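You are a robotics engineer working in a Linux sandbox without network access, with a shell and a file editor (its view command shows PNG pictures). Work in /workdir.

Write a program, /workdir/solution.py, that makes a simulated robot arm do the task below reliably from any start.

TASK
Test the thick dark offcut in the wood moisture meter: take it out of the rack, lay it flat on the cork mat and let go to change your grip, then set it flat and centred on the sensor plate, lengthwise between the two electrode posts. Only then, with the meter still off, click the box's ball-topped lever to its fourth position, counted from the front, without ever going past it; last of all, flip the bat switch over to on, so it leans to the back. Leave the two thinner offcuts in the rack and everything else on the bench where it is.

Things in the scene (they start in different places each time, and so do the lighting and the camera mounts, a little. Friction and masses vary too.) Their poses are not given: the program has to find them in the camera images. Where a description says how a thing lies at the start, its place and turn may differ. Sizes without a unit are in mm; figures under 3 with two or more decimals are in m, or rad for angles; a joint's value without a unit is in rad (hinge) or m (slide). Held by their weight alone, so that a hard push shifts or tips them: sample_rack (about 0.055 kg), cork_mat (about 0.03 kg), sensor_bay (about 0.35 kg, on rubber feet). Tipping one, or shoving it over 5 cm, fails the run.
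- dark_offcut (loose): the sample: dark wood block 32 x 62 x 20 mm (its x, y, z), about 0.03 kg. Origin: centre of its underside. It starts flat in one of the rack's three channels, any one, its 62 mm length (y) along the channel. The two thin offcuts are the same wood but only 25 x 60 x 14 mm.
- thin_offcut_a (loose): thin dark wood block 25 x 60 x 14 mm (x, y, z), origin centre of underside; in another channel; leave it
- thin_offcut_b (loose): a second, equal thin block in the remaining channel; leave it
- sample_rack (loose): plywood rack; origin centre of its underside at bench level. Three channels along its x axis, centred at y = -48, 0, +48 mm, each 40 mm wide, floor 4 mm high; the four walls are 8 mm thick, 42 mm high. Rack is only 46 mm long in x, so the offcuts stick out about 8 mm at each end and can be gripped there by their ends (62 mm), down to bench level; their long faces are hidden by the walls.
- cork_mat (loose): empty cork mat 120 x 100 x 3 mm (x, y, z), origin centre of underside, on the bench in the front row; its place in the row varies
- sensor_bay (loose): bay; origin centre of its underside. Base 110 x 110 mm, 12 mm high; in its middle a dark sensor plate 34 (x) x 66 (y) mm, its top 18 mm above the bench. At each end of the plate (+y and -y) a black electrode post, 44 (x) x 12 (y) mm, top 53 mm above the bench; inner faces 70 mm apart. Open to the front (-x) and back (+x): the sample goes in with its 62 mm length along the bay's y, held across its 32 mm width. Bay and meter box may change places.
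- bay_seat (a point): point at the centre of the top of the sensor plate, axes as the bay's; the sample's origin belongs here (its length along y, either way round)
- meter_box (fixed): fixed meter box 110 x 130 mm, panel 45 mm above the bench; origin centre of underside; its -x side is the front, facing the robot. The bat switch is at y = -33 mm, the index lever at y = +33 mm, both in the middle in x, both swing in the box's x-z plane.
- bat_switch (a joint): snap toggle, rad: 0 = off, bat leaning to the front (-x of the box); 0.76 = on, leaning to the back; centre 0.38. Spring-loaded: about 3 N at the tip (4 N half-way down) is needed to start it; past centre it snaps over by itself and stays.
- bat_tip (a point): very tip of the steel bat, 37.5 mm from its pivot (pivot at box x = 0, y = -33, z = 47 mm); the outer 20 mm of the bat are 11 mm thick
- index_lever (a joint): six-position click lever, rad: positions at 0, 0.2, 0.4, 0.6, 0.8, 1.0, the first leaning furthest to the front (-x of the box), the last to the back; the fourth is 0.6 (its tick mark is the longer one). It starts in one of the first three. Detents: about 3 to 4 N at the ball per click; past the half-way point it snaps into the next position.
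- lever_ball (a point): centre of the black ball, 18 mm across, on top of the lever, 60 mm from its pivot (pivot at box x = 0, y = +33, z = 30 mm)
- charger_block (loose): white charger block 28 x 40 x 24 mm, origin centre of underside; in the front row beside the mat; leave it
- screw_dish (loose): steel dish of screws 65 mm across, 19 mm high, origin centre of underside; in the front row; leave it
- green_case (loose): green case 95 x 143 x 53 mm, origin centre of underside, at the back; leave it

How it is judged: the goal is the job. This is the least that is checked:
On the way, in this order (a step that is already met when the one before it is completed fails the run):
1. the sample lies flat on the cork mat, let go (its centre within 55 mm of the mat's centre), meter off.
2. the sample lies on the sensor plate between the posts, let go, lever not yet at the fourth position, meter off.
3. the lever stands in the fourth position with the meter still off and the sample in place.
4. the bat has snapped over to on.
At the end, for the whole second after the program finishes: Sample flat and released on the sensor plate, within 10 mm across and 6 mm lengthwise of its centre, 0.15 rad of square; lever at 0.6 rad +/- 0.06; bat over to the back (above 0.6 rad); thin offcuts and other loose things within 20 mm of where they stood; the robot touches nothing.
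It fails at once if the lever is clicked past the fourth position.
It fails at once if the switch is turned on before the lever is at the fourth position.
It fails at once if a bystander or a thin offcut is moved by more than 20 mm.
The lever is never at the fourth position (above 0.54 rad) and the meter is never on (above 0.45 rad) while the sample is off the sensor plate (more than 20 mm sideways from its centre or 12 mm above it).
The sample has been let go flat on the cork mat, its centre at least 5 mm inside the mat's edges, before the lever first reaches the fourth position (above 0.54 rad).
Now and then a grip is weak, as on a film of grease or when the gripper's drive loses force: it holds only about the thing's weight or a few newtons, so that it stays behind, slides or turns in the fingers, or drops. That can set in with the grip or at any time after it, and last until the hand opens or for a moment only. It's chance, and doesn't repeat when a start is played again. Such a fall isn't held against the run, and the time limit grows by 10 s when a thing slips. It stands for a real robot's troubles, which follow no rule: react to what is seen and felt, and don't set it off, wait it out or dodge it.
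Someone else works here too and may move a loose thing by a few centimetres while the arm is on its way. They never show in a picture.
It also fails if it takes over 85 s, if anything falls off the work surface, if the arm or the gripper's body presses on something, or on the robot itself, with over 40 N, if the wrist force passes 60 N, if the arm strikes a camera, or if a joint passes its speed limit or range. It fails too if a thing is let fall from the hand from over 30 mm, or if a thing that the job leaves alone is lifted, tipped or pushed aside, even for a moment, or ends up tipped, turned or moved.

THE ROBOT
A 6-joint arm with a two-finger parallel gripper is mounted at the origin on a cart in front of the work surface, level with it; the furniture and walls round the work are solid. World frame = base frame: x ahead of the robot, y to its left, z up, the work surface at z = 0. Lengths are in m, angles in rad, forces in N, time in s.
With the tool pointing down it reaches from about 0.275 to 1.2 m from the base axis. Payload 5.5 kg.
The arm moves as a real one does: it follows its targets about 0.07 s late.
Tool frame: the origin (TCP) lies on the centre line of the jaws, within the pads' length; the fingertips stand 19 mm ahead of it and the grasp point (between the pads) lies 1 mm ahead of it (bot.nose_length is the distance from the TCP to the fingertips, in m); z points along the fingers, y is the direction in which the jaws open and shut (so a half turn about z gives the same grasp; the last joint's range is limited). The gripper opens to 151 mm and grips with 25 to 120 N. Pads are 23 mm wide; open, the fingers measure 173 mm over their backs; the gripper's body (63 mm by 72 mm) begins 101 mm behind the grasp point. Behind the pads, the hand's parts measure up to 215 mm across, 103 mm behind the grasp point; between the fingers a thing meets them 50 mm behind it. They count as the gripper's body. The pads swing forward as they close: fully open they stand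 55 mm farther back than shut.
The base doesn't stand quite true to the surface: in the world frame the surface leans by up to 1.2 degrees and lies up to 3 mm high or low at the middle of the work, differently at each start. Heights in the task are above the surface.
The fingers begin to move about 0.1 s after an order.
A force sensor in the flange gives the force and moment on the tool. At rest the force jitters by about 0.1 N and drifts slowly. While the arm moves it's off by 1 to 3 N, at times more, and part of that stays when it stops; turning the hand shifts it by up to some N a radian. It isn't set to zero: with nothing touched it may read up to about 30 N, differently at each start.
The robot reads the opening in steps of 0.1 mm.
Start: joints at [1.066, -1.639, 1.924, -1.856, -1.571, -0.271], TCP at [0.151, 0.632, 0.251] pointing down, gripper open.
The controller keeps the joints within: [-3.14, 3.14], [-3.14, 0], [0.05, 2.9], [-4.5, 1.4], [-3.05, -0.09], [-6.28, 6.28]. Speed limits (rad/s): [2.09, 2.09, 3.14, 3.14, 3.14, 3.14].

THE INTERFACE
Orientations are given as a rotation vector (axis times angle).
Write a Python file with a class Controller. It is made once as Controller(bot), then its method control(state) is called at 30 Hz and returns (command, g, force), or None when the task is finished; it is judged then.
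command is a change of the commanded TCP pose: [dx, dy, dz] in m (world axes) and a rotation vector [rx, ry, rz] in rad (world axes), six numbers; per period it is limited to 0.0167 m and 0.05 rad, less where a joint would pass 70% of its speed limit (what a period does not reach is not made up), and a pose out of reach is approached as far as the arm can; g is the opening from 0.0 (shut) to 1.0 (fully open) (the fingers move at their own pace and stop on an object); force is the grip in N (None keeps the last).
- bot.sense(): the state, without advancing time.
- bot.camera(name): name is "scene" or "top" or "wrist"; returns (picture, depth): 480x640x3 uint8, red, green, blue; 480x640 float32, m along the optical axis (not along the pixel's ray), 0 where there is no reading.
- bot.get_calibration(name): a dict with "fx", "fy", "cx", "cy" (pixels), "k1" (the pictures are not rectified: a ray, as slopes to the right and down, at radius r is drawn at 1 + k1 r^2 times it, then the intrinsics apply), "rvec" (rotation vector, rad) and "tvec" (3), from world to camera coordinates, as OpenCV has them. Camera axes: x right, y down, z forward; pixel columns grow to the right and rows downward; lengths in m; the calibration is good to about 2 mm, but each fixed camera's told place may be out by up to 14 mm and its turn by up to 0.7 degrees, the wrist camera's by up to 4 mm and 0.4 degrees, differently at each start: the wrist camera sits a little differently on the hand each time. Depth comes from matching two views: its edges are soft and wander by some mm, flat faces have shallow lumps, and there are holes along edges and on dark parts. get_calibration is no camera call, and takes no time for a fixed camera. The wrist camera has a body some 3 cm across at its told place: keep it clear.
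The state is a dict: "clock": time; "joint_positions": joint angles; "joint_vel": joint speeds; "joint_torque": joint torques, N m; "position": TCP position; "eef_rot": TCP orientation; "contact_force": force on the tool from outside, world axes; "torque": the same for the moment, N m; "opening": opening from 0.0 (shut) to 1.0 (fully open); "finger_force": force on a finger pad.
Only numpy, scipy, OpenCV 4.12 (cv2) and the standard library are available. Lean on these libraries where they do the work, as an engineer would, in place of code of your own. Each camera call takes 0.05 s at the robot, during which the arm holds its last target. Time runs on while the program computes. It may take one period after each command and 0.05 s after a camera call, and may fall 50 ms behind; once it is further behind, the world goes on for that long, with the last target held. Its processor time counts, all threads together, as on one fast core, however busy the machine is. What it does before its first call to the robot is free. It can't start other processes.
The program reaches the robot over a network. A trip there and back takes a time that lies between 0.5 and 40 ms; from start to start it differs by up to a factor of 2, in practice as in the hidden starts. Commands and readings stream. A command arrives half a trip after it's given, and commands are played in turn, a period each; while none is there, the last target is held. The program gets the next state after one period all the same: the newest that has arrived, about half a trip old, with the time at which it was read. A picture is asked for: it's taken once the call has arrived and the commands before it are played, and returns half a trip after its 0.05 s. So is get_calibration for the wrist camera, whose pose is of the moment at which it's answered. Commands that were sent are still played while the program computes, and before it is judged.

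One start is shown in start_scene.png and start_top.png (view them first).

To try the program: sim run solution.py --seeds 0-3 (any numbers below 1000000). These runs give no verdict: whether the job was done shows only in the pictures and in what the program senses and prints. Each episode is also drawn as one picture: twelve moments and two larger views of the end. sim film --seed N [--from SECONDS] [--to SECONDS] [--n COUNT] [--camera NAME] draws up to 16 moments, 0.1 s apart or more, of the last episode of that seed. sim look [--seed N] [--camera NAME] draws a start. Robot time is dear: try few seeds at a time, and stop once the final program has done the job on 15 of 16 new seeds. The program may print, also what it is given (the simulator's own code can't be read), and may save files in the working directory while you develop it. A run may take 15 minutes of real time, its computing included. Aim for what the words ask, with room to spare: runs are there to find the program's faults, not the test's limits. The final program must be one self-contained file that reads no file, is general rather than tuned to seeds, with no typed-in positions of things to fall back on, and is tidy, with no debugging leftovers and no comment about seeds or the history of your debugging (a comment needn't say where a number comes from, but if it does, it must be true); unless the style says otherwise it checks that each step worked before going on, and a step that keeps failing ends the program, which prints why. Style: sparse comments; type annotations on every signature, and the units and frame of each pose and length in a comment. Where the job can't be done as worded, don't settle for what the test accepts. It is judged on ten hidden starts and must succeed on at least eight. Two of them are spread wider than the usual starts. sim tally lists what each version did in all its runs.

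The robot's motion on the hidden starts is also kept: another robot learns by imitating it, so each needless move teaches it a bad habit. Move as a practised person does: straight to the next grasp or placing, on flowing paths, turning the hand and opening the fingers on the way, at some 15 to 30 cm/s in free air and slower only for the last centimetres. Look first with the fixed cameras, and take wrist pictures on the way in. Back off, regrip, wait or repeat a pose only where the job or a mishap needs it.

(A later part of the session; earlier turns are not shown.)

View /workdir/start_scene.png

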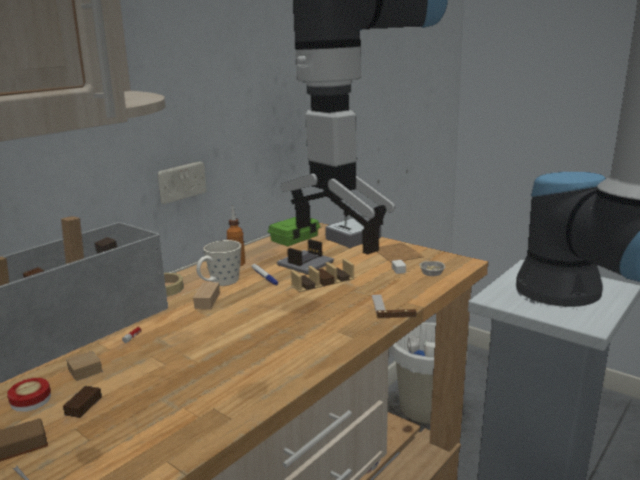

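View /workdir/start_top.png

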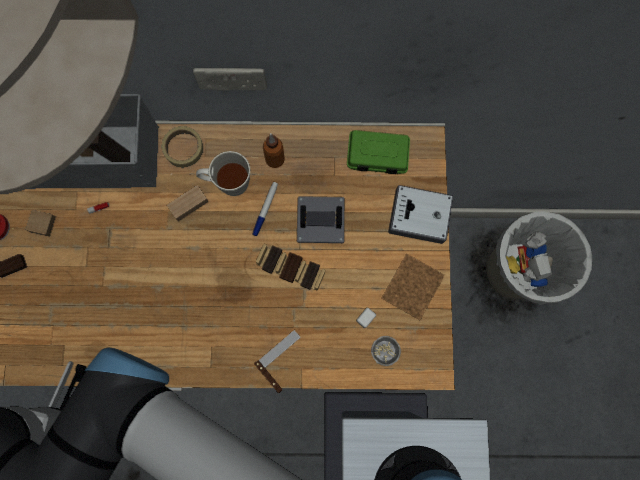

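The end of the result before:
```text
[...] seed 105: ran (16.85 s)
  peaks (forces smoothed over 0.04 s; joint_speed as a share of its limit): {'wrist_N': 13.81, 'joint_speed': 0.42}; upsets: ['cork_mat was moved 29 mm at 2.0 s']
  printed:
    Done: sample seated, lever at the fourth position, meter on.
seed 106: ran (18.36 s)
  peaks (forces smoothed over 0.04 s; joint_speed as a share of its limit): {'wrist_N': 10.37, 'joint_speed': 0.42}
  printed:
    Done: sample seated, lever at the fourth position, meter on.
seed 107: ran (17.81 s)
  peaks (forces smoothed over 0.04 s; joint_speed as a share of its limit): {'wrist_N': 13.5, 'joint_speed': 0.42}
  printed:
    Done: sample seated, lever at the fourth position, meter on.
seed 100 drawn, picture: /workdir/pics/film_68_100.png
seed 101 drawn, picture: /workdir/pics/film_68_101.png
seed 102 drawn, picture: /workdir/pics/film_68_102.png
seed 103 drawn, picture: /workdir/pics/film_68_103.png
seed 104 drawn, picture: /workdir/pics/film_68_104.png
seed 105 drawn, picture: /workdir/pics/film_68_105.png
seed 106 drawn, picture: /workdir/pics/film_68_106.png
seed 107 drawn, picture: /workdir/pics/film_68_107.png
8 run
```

```bash
cd /workdir; sim run solution.py --seeds 108-115 | grep -v printed; python3 -c "
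import cv2,glob,numpy as np
I=[];T=[]
for s in range(100,116):
    im=cv2.imread(sorted(glob.glob(f'pics/film_*_{s}.png'))[-1]);I.append(cv2.putText(im[675:,:600].copy(),str(s),(5,50),0,1,(255,0,0),2)[:400,50:550]);T.append(cv2.resize(im[760:1050,730:1080],(500,414)))
for n,J in(('m0',I),('m1',T)):cv2.imwrite(n+'.png',np.vstack([np.hstack(J[r*4:r*4+4]) for r in range(4)]))"
```

View /workdir/m0.png

View /workdir/m1.png

```text
seed 108: ran (19.3 s)
  peaks (forces smoothed over 0.04 s; joint_speed as a share of its limit): {'wrist_N': 15.67, 'joint_speed': 0.42}; upsets: ['cork_mat was moved 27 mm at 4.6 s']
    Done: sample seated, lever at the fourth position, meter on.
seed 109: ran (18.27 s)
  peaks (forces smoothed over 0.04 s; joint_speed as a share of its limit): {'wrist_N': 11.07, 'joint_speed': 0.42}
    Done: sample seated, lever at the fourth position, meter on.
seed 110: ran (17.4 s)
  peaks (forces smoothed over 0.04 s; joint_speed as a share of its limit): {'wrist_N': 12.46, 'joint_speed': 0.42}
    Done: sample seated, lever at the fourth position, meter on.
seed 111: ran (17.3 s)
  peaks (forces smoothed over 0.04 s; joint_speed as a share of its limit): {'wrist_N': 11.78, 'joint_speed': 0.47}
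    Done: sample seated, lever at the fourth position, meter on.
seed 112: ran (17.65 s)
  peaks (forces smoothed over 0.04 s; joint_speed as a share of its limit): {'wrist_N': 12.01, 'joint_speed': 0.42}
    Done: sample seated, lever at the fourth position, meter on.
seed 113: ran (17.78 s)
  peaks (forces smoothed over 0.04 s; joint_speed as a share of its limit): {'wrist_N': 16.3, 'joint_speed': 0.42}
    Done: sample seated, lever at the fourth position, meter on.
seed 114: ran (17.77 s)
  peaks (forces smoothed over 0.04 s; joint_speed as a share of its limit): {'wrist_N': 13.0, 'joint_speed': 0.49}
    Done: sample seated, lever at the fourth position, meter on.
seed 115: ran (18.04 s)
  peaks (forces smoothed over 0.04 s; joint_speed as a share of its limit): {'wrist_N': 17.54, 'joint_speed': 0.48}
    Done: sample seated, lever at the fourth position, meter on.
seed 108 drawn, picture: /workdir/pics/film_76_108.png
seed 109 drawn, picture: /workdir/pics/film_76_109.png
seed 110 drawn, picture: /workdir/pics/film_76_110.png
seed 111 drawn, picture: /workdir/pics/film_76_111.png
seed 112 drawn, picture: /workdir/pics/film_76_112.png
seed 113 drawn, picture: /workdir/pics/film_76_113.png
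seed 114 drawn, picture: /workdir/pics/film_76_114.png
seed 115 drawn, picture: /workdir/pics/film_76_115.png
8 run
```

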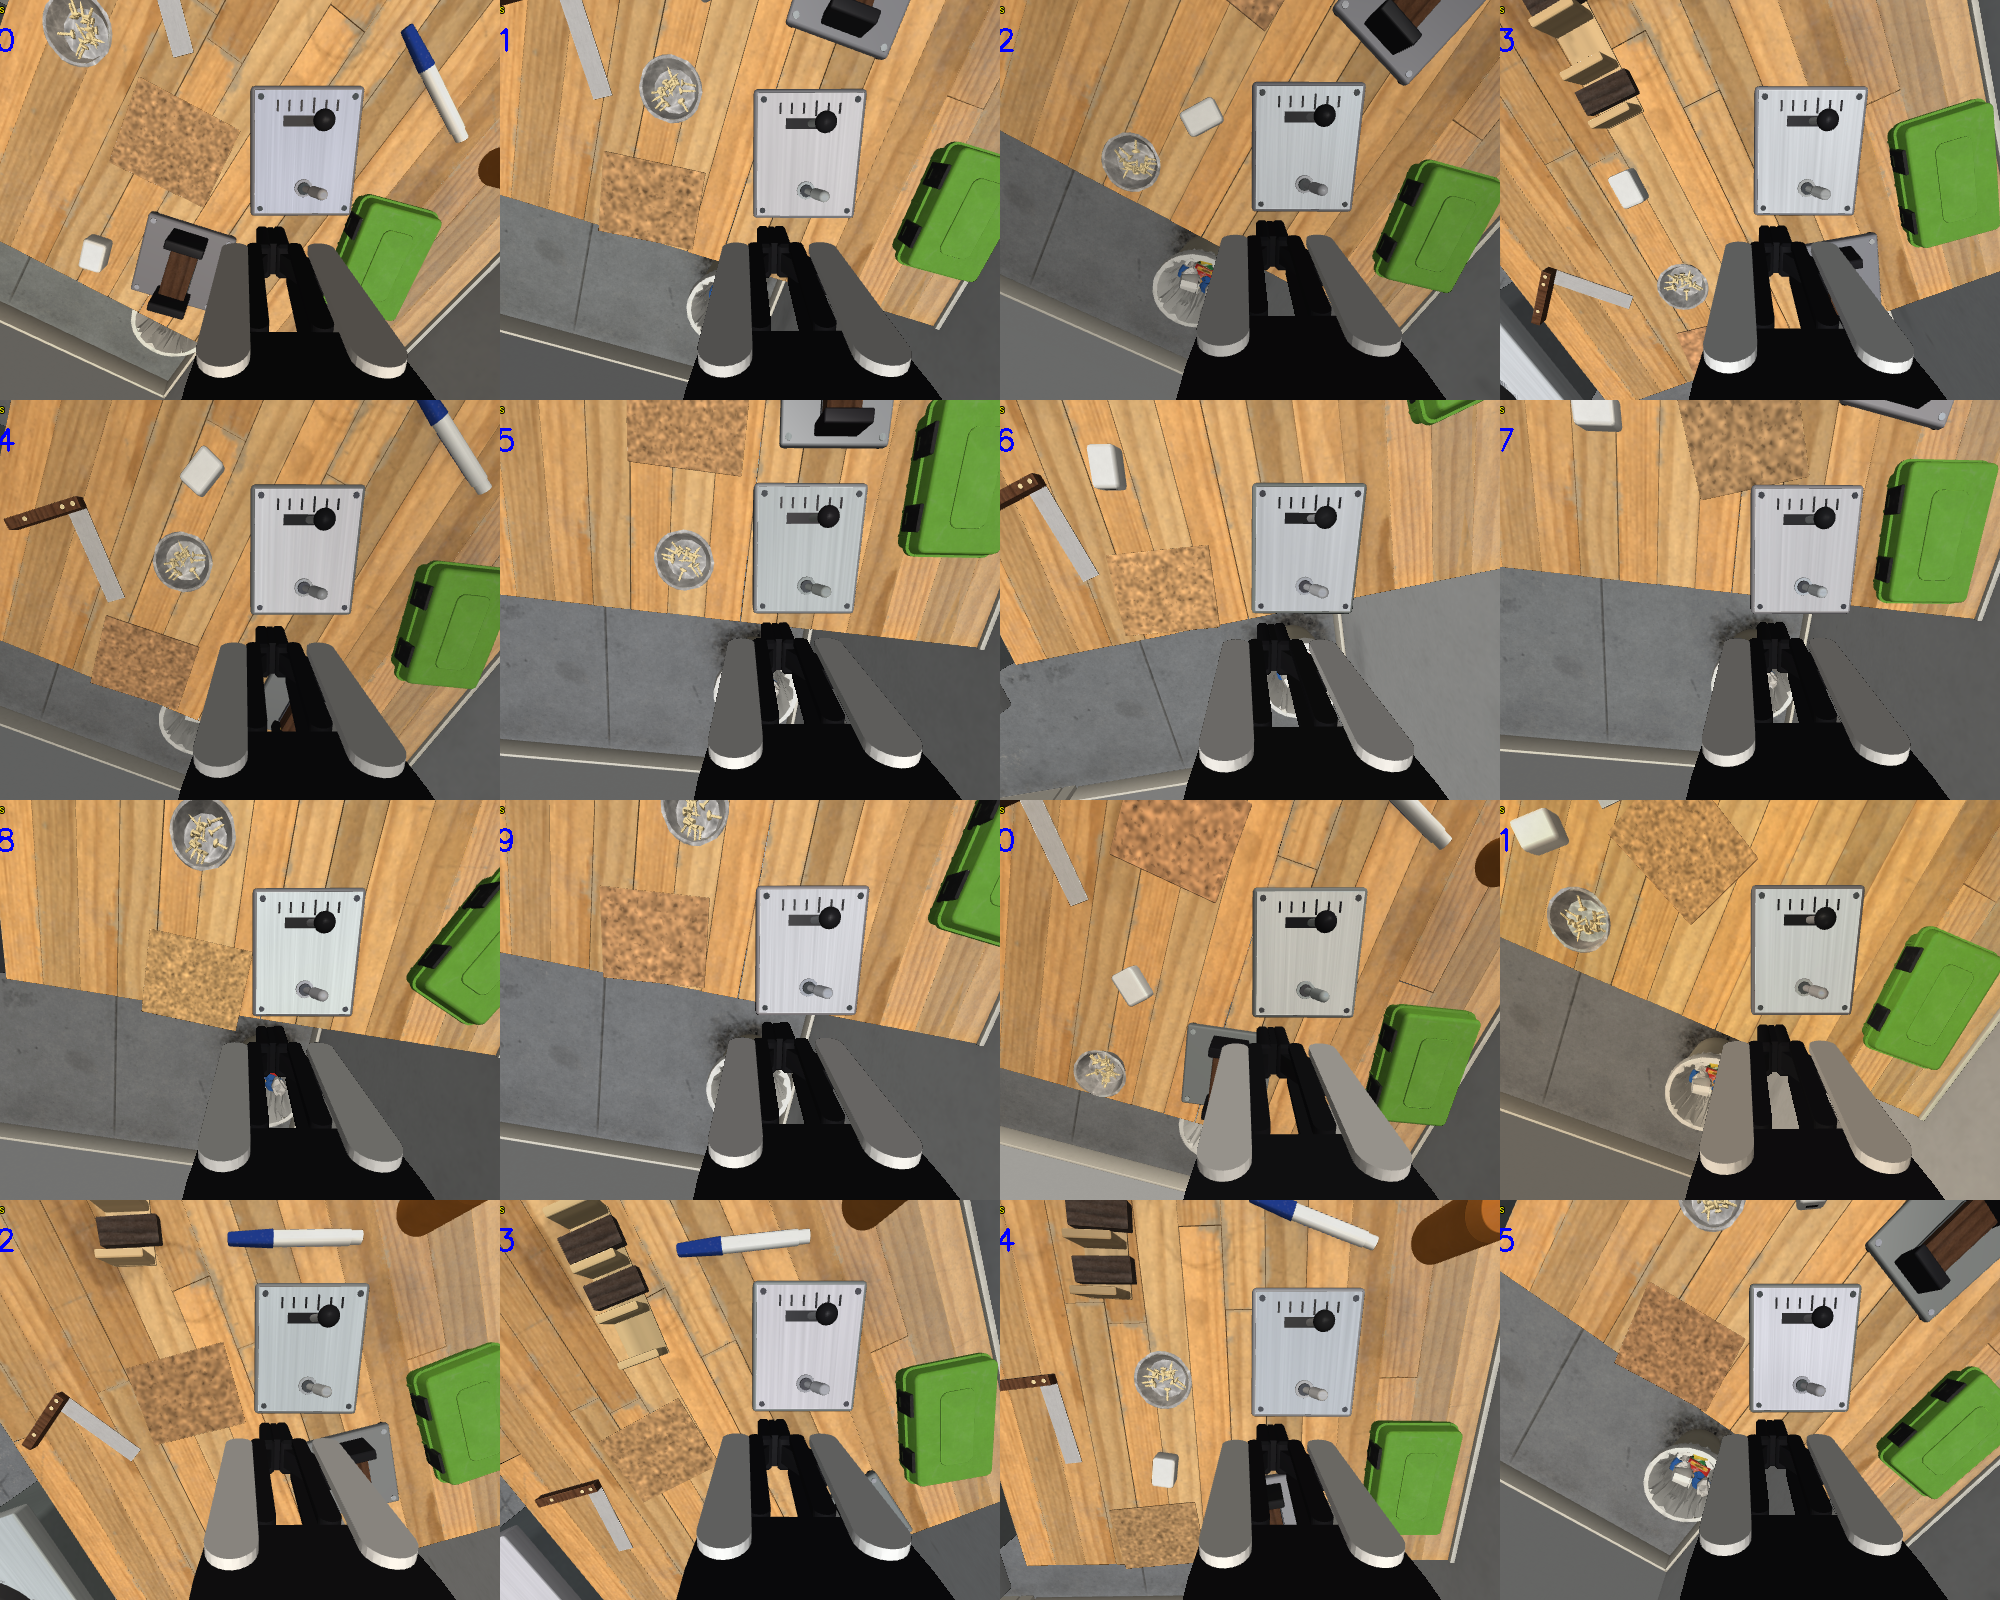

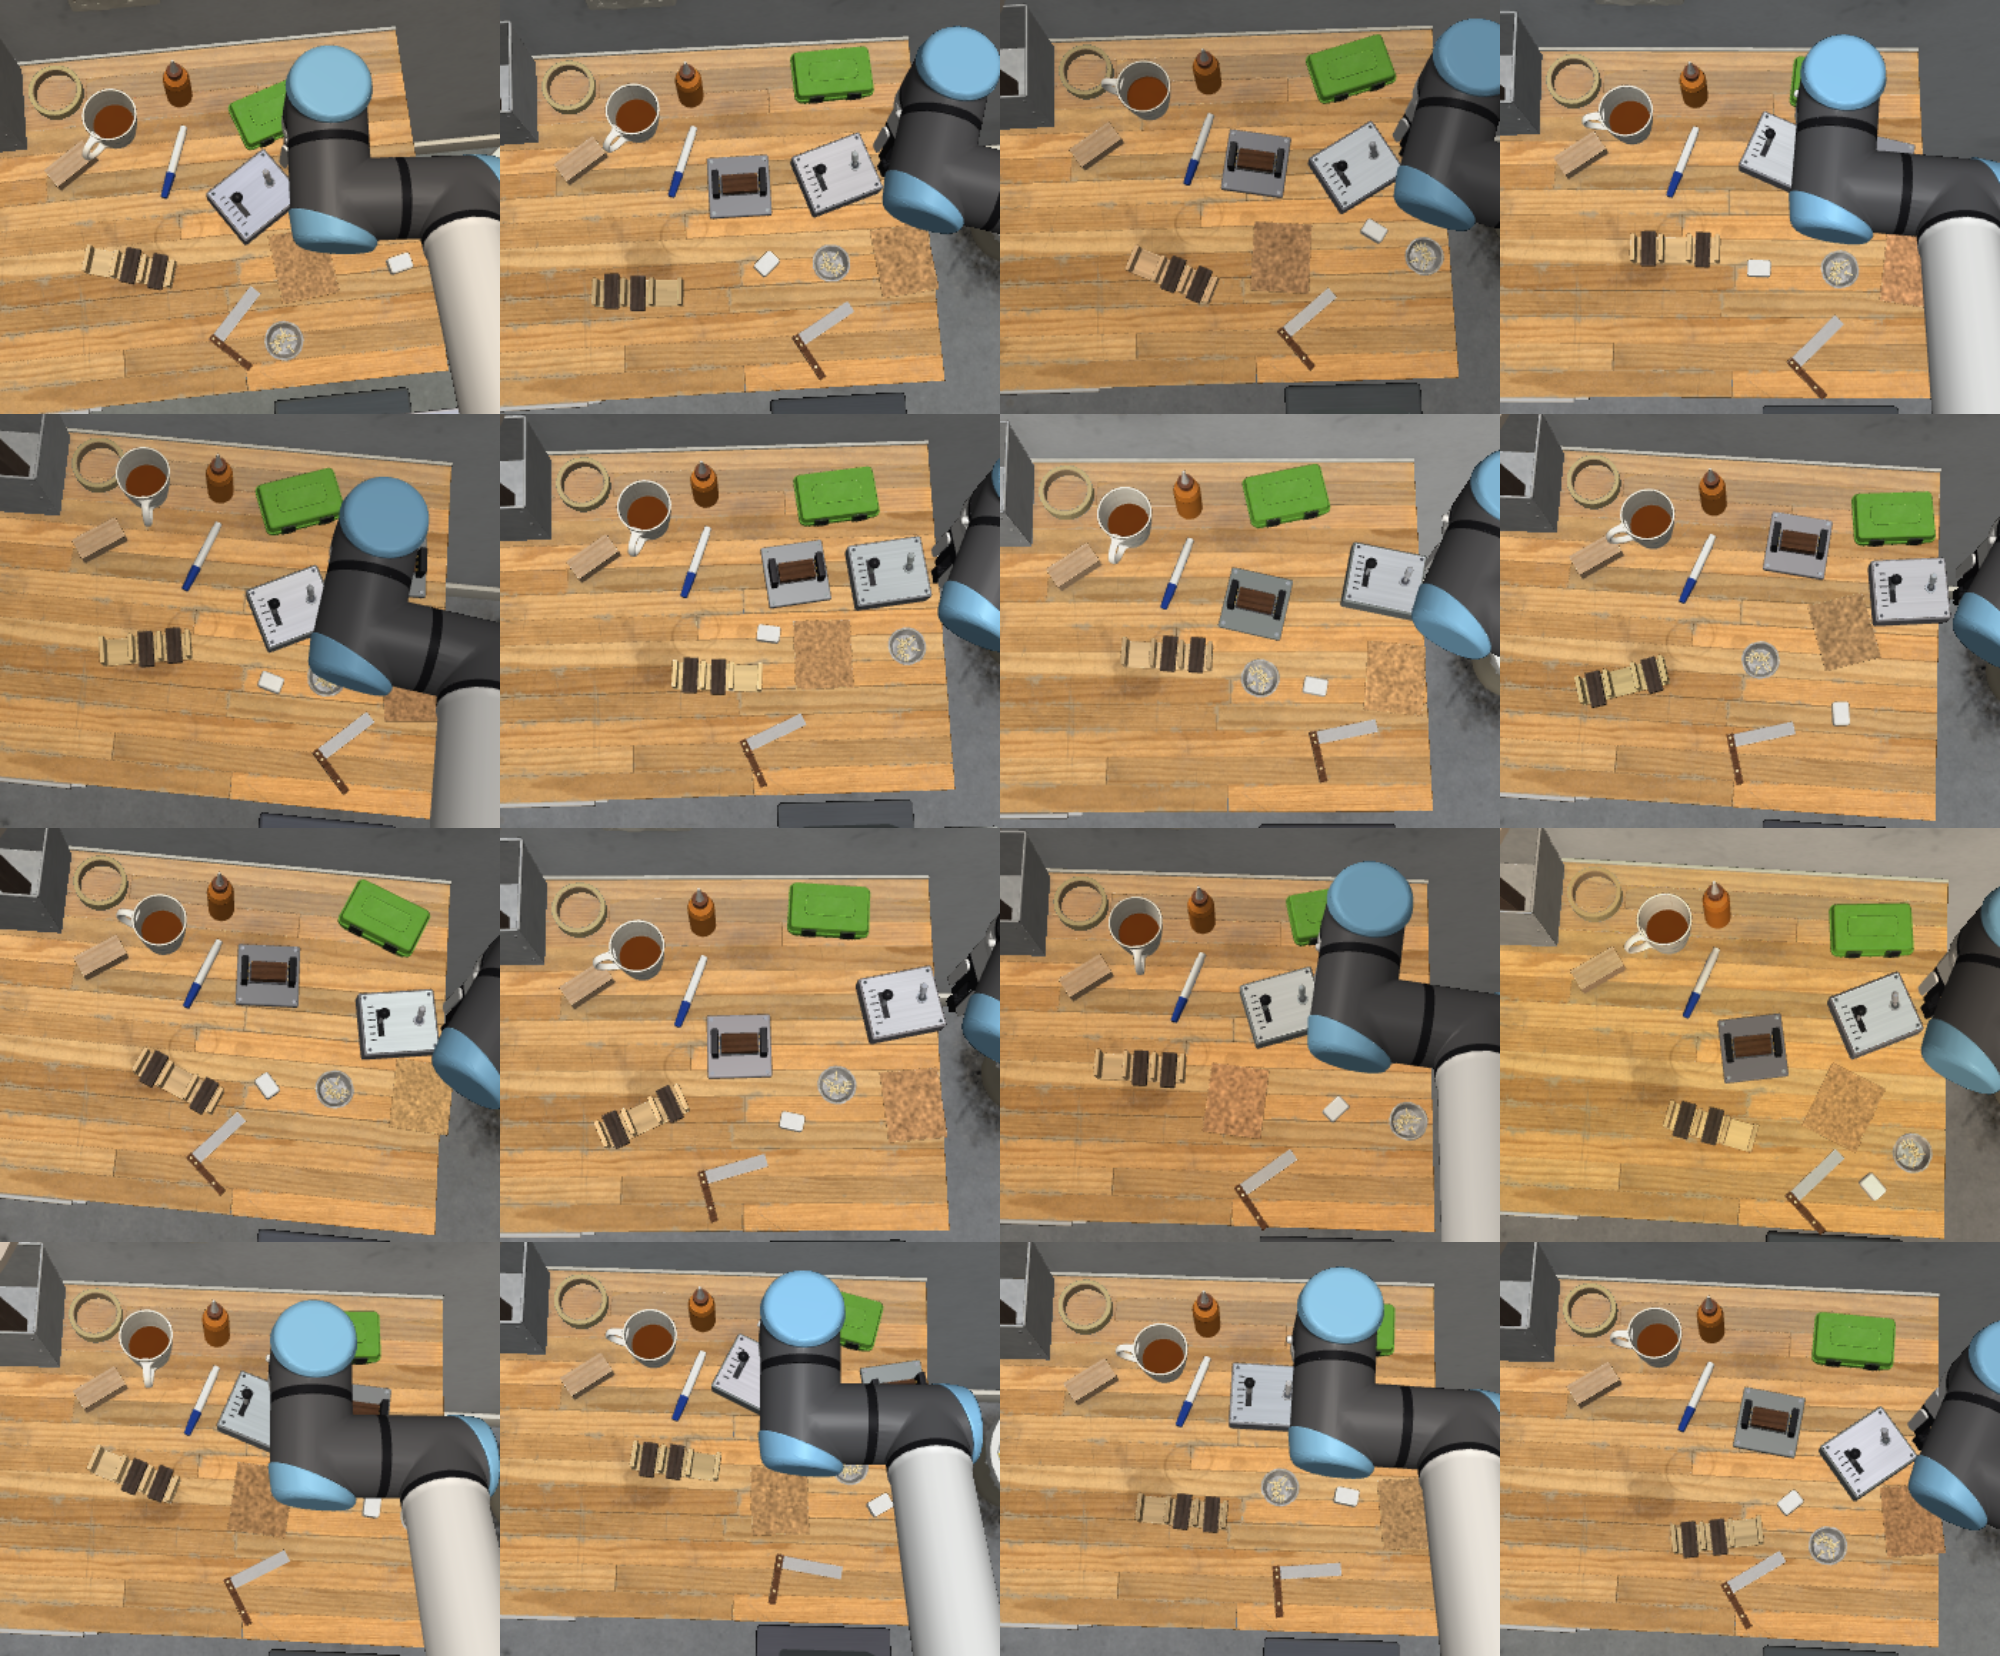

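```bash
cd /workdir; mkdir -p dev; mv data *.txt m*.png cap.py u.py v.py p0.py probe.py part?.py t?.py work.py d.py dd.py dbg.py drop.py side.py ed.py dev/; rm -rf __pycache__; ls; sim tally
```

```text
dev
pics
solution.py
start_scene.png
start_top.png
version 1, cap.py: 1 runs, on seeds 0; peak wrist force 0 N, highest fall 0 mm, largest shift of a thing to be left alone 0 mm
version 2, cap.py: 23 runs, on seeds 1-23; peak wrist force 0 N, highest fall 0 mm, largest shift of a thing to be left alone 0 mm
version 3, probe.py: 4 runs, on seeds 0-3; peak wrist force 5 N, highest fall 0 mm, largest shift of a thing to be left alone 0 mm
version 4, d.py: 2 runs, on seeds 0-1; peak wrist force 23 N, highest fall 73 mm, largest shift of a thing to be left alone 0 mm
version 5, d.py: 6 runs, on seeds 2-7; peak wrist force 24 N, highest fall 0 mm, largest shift of a thing to be left alone 0 mm
version 6, d.py: 4 runs, on seeds 8-11; peak wrist force 16 N, highest fall 0 mm, largest shift of a thing to be left alone 0 mm
version 7, dd.py: 6 runs, on seeds 12-17; peak wrist force 75 N, highest fall 49 mm, largest shift of a thing to be left alone 1 mm
version 8, dd.py: 6 runs, on seeds 12,14-15,18-20; peak wrist force 60 N, highest fall 54 mm, largest shift of a thing to be left alone 2 mm
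version 9, dd.py: 6 runs, on seeds 15,21-25; peak wrist force 17 N, highest fall 44 mm, largest shift of a thing to be left alone 2 mm
version 10, dd.py: 2 runs, on seeds 2,14; peak wrist force 10 N, highest fall 1 mm, largest shift of a thing to be left alone 0 mm
version 11, solution.py as it stands: 16 runs, on seeds 100-115; peak wrist force 18 N, highest fall 0 mm, largest shift of a thing to be left alone 0 mm
```

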